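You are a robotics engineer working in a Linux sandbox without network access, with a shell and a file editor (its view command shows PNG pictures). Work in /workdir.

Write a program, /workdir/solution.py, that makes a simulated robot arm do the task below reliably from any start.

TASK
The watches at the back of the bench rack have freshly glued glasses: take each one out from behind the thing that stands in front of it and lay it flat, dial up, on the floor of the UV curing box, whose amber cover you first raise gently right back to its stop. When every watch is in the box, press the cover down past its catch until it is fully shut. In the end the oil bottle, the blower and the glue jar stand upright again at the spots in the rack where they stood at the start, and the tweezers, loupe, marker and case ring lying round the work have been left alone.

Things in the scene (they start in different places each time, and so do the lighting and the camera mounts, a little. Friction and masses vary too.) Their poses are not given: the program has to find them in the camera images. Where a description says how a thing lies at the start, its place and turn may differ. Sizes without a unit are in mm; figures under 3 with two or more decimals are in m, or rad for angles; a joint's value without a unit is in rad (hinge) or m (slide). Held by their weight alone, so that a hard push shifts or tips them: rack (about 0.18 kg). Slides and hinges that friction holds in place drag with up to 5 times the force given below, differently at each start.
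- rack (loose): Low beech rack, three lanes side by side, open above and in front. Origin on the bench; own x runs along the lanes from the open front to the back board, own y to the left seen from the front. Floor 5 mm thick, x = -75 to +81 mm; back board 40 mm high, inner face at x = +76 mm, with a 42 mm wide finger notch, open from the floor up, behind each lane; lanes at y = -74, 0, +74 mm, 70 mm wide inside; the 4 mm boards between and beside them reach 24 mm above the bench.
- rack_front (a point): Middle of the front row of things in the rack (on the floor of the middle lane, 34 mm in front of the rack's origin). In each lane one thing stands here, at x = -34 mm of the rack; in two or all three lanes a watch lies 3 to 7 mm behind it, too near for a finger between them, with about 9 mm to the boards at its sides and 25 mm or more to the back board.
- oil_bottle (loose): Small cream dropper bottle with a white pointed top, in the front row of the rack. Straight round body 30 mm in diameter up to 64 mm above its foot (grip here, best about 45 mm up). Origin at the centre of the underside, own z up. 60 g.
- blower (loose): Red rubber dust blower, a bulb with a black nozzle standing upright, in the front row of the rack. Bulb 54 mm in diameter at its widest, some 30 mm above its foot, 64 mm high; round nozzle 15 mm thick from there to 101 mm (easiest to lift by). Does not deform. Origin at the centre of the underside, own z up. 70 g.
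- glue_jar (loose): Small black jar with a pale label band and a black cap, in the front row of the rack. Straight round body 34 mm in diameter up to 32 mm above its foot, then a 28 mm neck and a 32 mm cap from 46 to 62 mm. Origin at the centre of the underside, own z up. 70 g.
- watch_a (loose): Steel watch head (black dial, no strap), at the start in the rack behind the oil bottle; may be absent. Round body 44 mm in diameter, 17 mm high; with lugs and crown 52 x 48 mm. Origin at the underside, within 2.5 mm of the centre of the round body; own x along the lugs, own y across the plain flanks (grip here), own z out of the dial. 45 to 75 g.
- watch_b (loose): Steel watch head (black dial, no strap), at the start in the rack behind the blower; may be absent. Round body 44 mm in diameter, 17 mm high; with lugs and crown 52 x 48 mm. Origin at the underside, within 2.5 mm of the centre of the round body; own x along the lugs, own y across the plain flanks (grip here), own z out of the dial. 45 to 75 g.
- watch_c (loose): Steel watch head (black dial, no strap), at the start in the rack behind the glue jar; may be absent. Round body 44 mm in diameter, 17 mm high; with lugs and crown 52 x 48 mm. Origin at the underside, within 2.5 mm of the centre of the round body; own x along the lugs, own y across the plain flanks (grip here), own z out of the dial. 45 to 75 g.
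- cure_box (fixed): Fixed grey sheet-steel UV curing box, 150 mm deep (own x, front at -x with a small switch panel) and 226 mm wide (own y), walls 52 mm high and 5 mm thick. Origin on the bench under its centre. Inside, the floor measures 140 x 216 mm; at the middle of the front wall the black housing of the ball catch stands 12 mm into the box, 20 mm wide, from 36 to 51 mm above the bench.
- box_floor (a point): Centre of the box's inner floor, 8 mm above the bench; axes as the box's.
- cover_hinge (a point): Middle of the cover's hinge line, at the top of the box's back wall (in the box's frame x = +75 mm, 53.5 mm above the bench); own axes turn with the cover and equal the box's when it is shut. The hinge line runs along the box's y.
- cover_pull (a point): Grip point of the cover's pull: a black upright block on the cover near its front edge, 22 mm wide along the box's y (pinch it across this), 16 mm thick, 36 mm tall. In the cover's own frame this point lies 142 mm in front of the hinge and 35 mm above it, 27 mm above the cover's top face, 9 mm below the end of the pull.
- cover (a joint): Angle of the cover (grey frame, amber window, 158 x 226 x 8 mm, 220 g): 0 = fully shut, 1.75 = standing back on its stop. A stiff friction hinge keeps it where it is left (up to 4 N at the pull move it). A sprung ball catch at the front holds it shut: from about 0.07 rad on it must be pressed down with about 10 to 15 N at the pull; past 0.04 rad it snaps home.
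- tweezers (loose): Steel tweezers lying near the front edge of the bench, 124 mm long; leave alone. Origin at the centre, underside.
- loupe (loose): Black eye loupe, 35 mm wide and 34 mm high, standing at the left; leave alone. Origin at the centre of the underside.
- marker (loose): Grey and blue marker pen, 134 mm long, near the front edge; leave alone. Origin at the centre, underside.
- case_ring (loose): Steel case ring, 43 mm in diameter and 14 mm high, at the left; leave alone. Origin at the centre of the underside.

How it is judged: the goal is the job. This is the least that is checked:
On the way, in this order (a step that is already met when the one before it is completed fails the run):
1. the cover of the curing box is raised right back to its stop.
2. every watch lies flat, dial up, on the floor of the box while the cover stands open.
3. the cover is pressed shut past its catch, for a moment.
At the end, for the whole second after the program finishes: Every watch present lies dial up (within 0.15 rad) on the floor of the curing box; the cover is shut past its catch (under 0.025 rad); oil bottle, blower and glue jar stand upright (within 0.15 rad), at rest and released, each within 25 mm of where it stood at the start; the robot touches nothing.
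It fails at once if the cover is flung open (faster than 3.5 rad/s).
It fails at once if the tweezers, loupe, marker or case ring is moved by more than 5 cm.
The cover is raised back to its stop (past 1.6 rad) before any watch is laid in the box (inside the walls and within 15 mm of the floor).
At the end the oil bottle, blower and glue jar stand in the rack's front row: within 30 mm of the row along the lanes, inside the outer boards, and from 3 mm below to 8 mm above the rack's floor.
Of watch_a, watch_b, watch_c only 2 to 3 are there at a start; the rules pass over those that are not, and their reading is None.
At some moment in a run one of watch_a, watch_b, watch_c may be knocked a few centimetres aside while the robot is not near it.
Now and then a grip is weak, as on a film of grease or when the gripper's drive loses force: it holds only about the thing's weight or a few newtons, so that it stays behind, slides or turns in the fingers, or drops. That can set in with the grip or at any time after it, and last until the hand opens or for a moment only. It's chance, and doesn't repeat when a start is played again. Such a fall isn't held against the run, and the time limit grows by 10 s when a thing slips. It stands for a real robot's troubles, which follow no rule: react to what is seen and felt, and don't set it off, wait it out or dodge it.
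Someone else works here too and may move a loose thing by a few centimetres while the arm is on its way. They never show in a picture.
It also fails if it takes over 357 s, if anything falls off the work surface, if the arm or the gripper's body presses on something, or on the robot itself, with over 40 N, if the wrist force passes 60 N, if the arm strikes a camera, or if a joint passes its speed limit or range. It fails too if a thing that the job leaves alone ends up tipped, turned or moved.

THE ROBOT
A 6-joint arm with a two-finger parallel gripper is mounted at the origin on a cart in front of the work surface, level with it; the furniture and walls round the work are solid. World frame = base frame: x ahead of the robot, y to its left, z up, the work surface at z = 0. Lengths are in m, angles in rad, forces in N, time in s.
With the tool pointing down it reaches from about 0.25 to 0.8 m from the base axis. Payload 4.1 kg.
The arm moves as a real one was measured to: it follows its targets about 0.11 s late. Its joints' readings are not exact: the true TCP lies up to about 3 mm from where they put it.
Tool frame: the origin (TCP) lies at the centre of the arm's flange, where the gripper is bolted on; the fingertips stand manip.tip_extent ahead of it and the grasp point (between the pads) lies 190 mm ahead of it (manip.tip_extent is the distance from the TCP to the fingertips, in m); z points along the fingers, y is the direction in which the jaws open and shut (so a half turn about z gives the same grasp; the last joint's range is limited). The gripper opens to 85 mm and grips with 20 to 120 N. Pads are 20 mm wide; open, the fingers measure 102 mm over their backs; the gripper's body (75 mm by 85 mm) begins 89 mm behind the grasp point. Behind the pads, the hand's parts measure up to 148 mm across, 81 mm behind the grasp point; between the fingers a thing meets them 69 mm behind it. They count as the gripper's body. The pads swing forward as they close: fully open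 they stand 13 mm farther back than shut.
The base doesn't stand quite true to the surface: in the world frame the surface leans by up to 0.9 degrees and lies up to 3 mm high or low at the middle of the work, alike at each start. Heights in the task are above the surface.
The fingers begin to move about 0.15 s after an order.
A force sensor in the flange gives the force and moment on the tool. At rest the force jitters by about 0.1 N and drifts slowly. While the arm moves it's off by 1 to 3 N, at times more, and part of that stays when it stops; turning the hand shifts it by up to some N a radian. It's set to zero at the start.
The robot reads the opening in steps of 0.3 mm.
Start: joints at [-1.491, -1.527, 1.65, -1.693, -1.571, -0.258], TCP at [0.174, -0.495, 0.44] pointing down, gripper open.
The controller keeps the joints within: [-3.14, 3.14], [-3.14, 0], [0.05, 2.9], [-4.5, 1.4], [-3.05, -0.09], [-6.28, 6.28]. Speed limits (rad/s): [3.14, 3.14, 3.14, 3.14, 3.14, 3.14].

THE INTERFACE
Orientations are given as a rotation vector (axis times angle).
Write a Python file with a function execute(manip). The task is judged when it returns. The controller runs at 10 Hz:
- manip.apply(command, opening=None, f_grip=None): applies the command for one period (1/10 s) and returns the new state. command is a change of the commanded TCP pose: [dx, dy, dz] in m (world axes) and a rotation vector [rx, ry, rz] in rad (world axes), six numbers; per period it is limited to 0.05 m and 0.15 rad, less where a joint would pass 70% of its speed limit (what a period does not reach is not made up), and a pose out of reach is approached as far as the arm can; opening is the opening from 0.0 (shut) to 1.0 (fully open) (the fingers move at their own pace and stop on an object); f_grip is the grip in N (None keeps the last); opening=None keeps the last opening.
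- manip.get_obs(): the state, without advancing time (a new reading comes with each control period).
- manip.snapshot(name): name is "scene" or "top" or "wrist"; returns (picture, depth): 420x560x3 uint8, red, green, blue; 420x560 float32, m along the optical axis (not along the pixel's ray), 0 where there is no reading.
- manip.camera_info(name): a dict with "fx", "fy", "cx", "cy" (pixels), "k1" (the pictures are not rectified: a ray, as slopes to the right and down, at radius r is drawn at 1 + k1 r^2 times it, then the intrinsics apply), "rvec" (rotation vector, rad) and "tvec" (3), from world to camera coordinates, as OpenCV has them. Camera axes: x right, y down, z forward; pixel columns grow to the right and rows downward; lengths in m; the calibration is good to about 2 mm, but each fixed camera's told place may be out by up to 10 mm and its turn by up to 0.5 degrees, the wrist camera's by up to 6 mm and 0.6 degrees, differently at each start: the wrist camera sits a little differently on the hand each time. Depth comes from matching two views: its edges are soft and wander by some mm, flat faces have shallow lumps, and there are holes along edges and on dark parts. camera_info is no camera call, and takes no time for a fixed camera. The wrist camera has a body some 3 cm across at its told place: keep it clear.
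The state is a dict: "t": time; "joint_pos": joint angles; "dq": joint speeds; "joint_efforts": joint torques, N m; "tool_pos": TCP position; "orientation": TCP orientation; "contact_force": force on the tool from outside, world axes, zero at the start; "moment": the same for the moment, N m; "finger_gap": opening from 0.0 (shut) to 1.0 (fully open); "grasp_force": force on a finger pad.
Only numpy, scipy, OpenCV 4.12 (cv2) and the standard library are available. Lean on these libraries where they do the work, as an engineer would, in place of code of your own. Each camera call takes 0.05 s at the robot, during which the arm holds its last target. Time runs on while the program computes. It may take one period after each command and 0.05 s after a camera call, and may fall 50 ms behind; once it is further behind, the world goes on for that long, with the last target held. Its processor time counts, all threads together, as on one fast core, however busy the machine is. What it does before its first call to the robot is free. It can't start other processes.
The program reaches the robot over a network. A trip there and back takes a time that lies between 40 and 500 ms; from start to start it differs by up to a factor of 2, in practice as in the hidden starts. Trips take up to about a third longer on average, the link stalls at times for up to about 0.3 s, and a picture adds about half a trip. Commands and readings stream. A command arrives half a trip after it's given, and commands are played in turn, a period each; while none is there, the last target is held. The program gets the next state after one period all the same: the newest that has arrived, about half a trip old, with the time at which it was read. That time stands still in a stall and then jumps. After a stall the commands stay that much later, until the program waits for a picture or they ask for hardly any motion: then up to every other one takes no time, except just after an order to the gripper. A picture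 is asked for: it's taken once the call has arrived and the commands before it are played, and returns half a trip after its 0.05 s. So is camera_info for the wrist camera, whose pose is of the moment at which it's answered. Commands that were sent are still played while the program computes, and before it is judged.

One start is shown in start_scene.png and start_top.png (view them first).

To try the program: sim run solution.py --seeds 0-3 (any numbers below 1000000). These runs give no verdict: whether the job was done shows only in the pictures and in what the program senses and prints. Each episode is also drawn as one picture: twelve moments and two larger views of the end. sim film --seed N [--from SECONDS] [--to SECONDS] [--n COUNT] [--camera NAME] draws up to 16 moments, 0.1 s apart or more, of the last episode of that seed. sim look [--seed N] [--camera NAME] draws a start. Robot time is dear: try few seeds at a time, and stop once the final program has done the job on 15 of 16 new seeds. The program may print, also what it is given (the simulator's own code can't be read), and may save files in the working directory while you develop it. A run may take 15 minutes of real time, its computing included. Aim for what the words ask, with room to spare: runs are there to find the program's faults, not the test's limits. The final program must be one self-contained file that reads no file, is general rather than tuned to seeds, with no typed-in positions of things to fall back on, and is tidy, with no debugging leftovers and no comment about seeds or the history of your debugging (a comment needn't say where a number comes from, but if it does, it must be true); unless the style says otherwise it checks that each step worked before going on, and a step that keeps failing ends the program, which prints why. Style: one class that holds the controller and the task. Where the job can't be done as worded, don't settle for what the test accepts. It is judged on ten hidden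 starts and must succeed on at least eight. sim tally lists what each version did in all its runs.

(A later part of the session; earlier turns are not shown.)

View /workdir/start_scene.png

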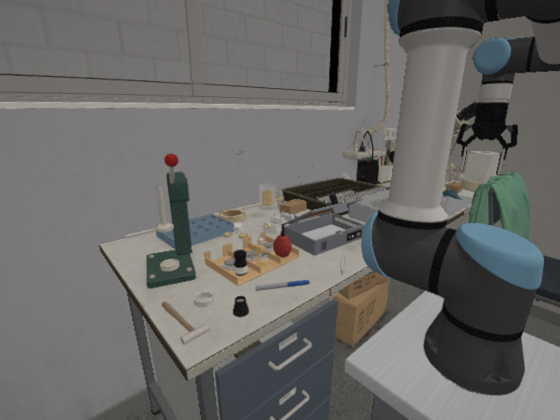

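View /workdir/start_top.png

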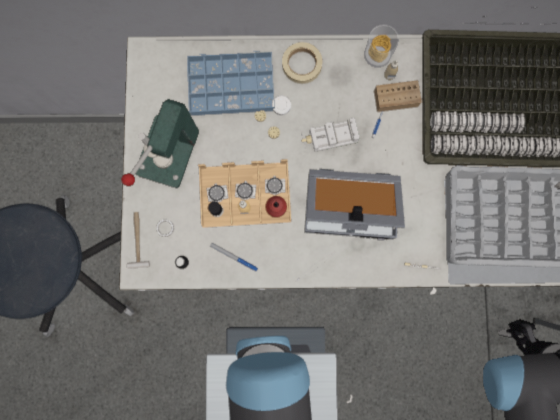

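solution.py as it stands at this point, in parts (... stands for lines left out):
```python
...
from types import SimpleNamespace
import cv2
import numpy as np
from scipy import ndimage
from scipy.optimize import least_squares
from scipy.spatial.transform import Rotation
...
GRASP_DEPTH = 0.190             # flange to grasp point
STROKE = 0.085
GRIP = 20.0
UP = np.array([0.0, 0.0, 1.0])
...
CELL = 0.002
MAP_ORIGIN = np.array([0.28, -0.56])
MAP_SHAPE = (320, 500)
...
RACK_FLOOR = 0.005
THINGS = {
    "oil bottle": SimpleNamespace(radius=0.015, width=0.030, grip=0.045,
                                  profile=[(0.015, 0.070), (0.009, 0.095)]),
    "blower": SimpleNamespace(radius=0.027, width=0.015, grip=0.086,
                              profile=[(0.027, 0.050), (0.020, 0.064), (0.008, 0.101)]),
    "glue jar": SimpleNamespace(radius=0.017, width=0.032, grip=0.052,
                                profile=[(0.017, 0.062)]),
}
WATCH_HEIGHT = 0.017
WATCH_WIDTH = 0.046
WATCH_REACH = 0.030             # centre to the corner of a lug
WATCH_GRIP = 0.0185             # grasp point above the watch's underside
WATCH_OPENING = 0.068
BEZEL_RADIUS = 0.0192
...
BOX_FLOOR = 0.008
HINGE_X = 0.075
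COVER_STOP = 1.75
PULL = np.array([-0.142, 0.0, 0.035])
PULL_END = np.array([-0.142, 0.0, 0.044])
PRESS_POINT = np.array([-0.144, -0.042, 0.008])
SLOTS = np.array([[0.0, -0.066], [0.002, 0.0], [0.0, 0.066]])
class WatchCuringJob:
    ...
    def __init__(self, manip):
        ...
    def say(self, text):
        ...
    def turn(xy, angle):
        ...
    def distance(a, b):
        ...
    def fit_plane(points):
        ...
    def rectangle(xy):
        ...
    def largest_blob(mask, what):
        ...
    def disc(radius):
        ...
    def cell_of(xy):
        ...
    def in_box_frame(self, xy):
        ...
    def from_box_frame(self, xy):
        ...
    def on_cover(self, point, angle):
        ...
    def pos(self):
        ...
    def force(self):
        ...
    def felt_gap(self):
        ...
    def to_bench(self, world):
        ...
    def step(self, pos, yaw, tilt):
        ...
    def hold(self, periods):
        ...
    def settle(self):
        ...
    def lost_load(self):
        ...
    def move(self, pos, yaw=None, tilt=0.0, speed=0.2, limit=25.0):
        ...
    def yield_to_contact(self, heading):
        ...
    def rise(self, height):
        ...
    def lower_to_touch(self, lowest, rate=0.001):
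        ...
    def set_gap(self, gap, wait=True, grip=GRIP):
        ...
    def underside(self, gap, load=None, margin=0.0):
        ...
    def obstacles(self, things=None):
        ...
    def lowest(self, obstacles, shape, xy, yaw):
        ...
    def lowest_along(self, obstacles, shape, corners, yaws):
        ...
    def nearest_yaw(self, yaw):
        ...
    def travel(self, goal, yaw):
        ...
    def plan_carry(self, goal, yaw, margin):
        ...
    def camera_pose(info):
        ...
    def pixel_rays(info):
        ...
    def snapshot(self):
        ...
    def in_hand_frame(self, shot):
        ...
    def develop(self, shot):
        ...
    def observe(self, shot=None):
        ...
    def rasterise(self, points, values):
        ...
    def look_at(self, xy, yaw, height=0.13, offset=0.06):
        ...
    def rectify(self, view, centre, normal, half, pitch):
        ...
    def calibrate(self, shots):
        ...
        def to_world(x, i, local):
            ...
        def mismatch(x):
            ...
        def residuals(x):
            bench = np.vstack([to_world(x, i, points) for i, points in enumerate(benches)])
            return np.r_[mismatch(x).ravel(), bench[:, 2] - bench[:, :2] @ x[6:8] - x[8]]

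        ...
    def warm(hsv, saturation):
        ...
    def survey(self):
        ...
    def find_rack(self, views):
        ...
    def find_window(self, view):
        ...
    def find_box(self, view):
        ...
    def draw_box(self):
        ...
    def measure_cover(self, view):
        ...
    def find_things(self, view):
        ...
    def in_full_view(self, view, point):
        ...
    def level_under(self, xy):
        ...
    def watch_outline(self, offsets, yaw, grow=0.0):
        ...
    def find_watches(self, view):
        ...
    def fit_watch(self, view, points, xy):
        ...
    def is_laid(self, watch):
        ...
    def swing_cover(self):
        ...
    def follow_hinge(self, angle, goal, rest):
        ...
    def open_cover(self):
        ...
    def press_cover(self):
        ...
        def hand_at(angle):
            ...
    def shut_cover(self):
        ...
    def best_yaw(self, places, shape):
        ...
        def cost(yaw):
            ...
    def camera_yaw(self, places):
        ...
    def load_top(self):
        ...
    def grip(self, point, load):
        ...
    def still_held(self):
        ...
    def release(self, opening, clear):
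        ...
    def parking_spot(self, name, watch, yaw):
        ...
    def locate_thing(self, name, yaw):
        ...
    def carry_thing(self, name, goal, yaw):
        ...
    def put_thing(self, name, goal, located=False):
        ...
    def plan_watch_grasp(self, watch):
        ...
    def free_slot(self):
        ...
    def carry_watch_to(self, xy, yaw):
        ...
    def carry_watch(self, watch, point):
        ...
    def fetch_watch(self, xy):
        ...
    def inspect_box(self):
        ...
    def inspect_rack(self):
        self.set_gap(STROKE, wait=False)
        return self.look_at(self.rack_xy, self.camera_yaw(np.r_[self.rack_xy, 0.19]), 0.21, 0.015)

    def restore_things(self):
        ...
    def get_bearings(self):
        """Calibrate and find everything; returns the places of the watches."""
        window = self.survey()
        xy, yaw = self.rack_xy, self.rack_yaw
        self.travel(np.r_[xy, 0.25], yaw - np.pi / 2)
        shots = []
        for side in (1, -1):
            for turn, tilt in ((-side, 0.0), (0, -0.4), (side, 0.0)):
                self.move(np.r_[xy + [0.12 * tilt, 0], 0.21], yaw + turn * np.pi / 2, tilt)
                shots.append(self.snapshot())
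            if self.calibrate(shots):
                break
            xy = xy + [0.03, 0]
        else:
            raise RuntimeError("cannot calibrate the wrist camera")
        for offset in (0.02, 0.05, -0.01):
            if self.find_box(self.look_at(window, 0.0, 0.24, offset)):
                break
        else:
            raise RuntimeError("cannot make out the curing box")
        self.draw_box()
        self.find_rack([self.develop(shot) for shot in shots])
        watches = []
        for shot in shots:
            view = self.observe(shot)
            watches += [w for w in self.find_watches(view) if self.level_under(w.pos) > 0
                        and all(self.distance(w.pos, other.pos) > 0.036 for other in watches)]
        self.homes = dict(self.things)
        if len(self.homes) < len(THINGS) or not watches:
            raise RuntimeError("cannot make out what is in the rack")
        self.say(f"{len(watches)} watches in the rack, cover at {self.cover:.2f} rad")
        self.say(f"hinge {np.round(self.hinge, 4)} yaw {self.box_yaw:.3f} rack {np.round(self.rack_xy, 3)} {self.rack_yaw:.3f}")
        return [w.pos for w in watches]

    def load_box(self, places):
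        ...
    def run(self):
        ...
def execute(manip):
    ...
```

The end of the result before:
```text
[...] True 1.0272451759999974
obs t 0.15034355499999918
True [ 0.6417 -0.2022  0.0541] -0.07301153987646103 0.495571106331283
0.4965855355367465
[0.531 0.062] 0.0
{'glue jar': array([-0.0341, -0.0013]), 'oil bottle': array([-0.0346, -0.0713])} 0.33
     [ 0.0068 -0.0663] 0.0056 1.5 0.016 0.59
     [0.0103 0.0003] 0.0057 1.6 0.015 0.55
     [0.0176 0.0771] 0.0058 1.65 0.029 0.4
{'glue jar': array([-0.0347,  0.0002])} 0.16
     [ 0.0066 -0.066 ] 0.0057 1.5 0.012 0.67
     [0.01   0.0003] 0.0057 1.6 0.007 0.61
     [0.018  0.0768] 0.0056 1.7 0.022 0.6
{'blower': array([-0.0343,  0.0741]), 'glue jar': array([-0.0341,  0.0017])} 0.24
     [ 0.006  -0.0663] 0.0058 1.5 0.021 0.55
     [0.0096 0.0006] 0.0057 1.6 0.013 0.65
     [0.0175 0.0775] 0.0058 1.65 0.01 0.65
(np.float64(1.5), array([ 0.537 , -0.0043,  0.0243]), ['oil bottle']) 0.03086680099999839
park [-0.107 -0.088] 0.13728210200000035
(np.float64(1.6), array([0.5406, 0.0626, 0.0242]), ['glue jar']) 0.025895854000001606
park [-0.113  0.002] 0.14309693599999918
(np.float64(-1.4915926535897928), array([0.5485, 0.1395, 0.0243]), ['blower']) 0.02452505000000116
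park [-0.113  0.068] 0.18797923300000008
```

View /workdir/pics/a.png

```bash
cd /workdir; python3 - <<'E'
s=open('solution.py').read()
s=s.replace("bench[:, 2] - bench[:, :2] @ x[6:8] - x[8]]","bench[:, 2] - bench[:, :2] @ x[6:8] - x[8], 0.2 * x[:3]]")
s=s.replace("""        return self.look_at(self.rack_xy, self.camera_yaw(np.r_[self.rack_xy, 0.19]), 0.21, 0.015)""",
"""        row = self.rack_xy + self.turn([-0.025, 0], self.rack_yaw)
        return self.look_at(row, self.camera_yaw(np.r_[row, 0.2]), 0.23, 0.025)""")
s=s.replace("""        self.homes = dict(self.things)
""","""        if len(self.things) < len(THINGS):
            self.inspect_rack()
        self.homes = dict(self.things)
""")
open('solution.py','w').write(s)
E
cat > dev/dbg.py <<'E'
exec(open('/workdir/solution.py').read())
import pickle,os,traceback
def execute(manip):
    shots=[];log=[]
    class J(WatchCuringJob):
        def snapshot(s):
            sh=super().snapshot()
            shots.append(dict(t=s.obs['t'],shot=sh,state={k:getattr(s,k) for k in ('mount_rot','mount_pos','bench_rot','bench_z','lens','hinge','box_yaw','cover','rack_xy','rack_yaw','gap')},things=dict(s.things),who=[f.name for f in traceback.extract_stack()[-4:-1]]));return sh
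        def rec(s): log.append(np.r_[s.obs['t'],s.pos,s.yaw,s.tilt,s.force,s.felt_gap,s.obs['grasp_force'],s.obs['tool_pos']-s.tcp])
        def step(s,*a): super().step(*a);s.rec()
        def hold(s,n):
            for _ in range(n): super().hold(1);s.rec()
    job=J(manip)
    try: job.run()
    except Exception as e: job.say('stopped: '+traceback.format_exc()[-700:])
    name='r%04d'%(int(job.hinge[0]*1e4) if job.hinge is not None else 0);print(name)
    pickle.dump(dict(shots=shots,log=np.array(log),heights=job.heights,fix=job.fixtures),open('/workdir/data/%s.pkl'%name,'wb'))
E
time sim run dev/dbg.py --seeds 2
```

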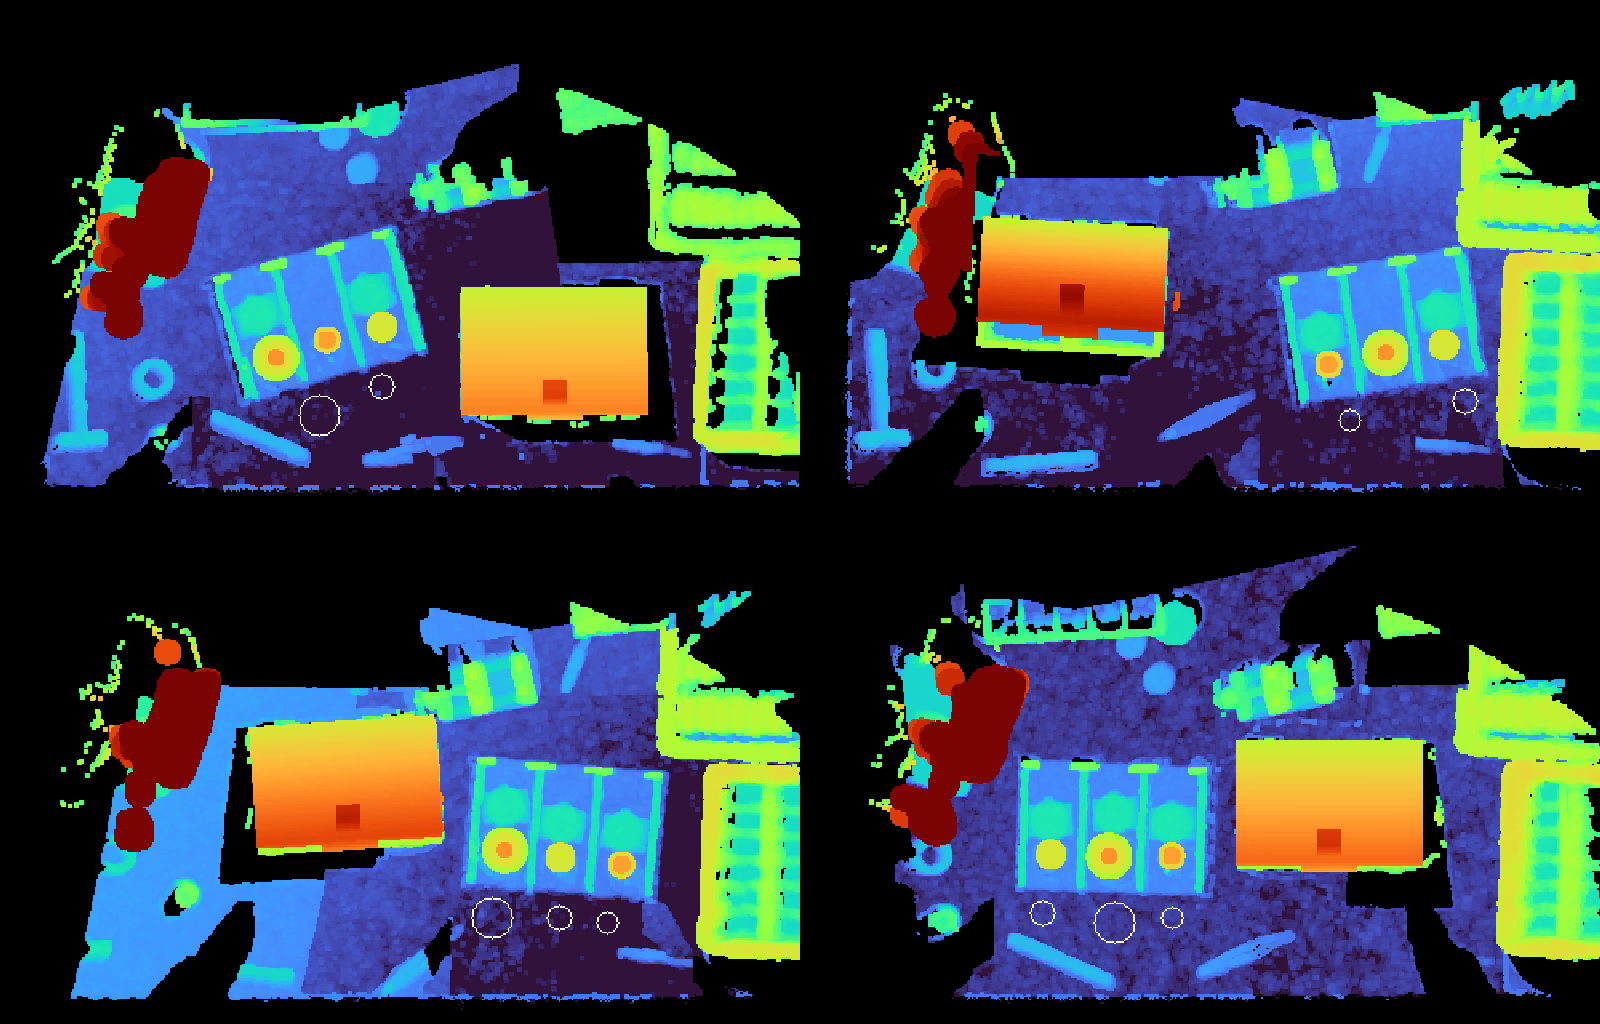

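```text
seed 2: ran (64.18 s, 1.86 s of it while the program computed)
  peaks (forces smoothed over 0.04 s; joint_speed as a share of its limit): {'wrist_N': 21.35, 'joint_speed': 0.5}; upsets: ['watch_c knocked at 57.1 s']
  printed:
    [ 10.3 s] wrist camera corrected by [ 4.9 -1.  -2. ] mm on 63 features
    [ 13.4 s] 3 watches in the rack, cover at 0.50 rad
    [ 13.4 s] hinge [ 0.6408 -0.2021  0.0545] yaw -0.070 rack [0.532 0.063] 0.000
    [ 32.2 s] cover stands open at 1.75 rad
    [ 35.6 s] watch at [ 0.5373 -0.0051  0.0057] yaw 1.50 tilt 0.02 grasp -1.64 z 0.0242 ['oil bottle']
    [ 39.2 s] oil bottle: carry [ 0.496 -0.01   0.005] to [ 0.424 -0.026  0.   ] at 12 mm via 1
    [ 40.3 s] slid 0.7 gap 28.6 grip 20.8
    [ 46.3 s] watch at [ 0.5372 -0.005   0.0057] yaw 1.50 tilt 0.03 grasp -1.64 z 0.0242 []
    [ 51.5 s] slid 0.0 gap 42.5 grip 20.4
    [ 51.5 s] watch carry at 59 mm via 1
    [ 58.7 s] 1 of 3 watches lie in the box [(array([-0.053,  0.268]), np.float64(0.0053), np.float64(0.03)), (array([-0.005,  0.066]), np.float64(0.0089), np.float64(0.01))]
    [ 62.7 s] stopped: Traceback (most recent call last):
      File "/workdir/dev/dbg.py", line 14, in execute
        try: job.run()
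             ~~~~~~~^^
      File "<string>", line 984, in run
      File "<string>", line 976, in load_box
      File "<string>", line 917, in restore_things
      File "<string>", line 812, in put_thing
      File "<string>", line 782, in locate_thing
    RuntimeError: cannot find the oil bottle standing upright
    
    r6407
seed 2 drawn, picture: /workdir/pics/film_8_2.png
1 run

real	3m37.791s
user	0m0.068s
sys	0m0.009s
```

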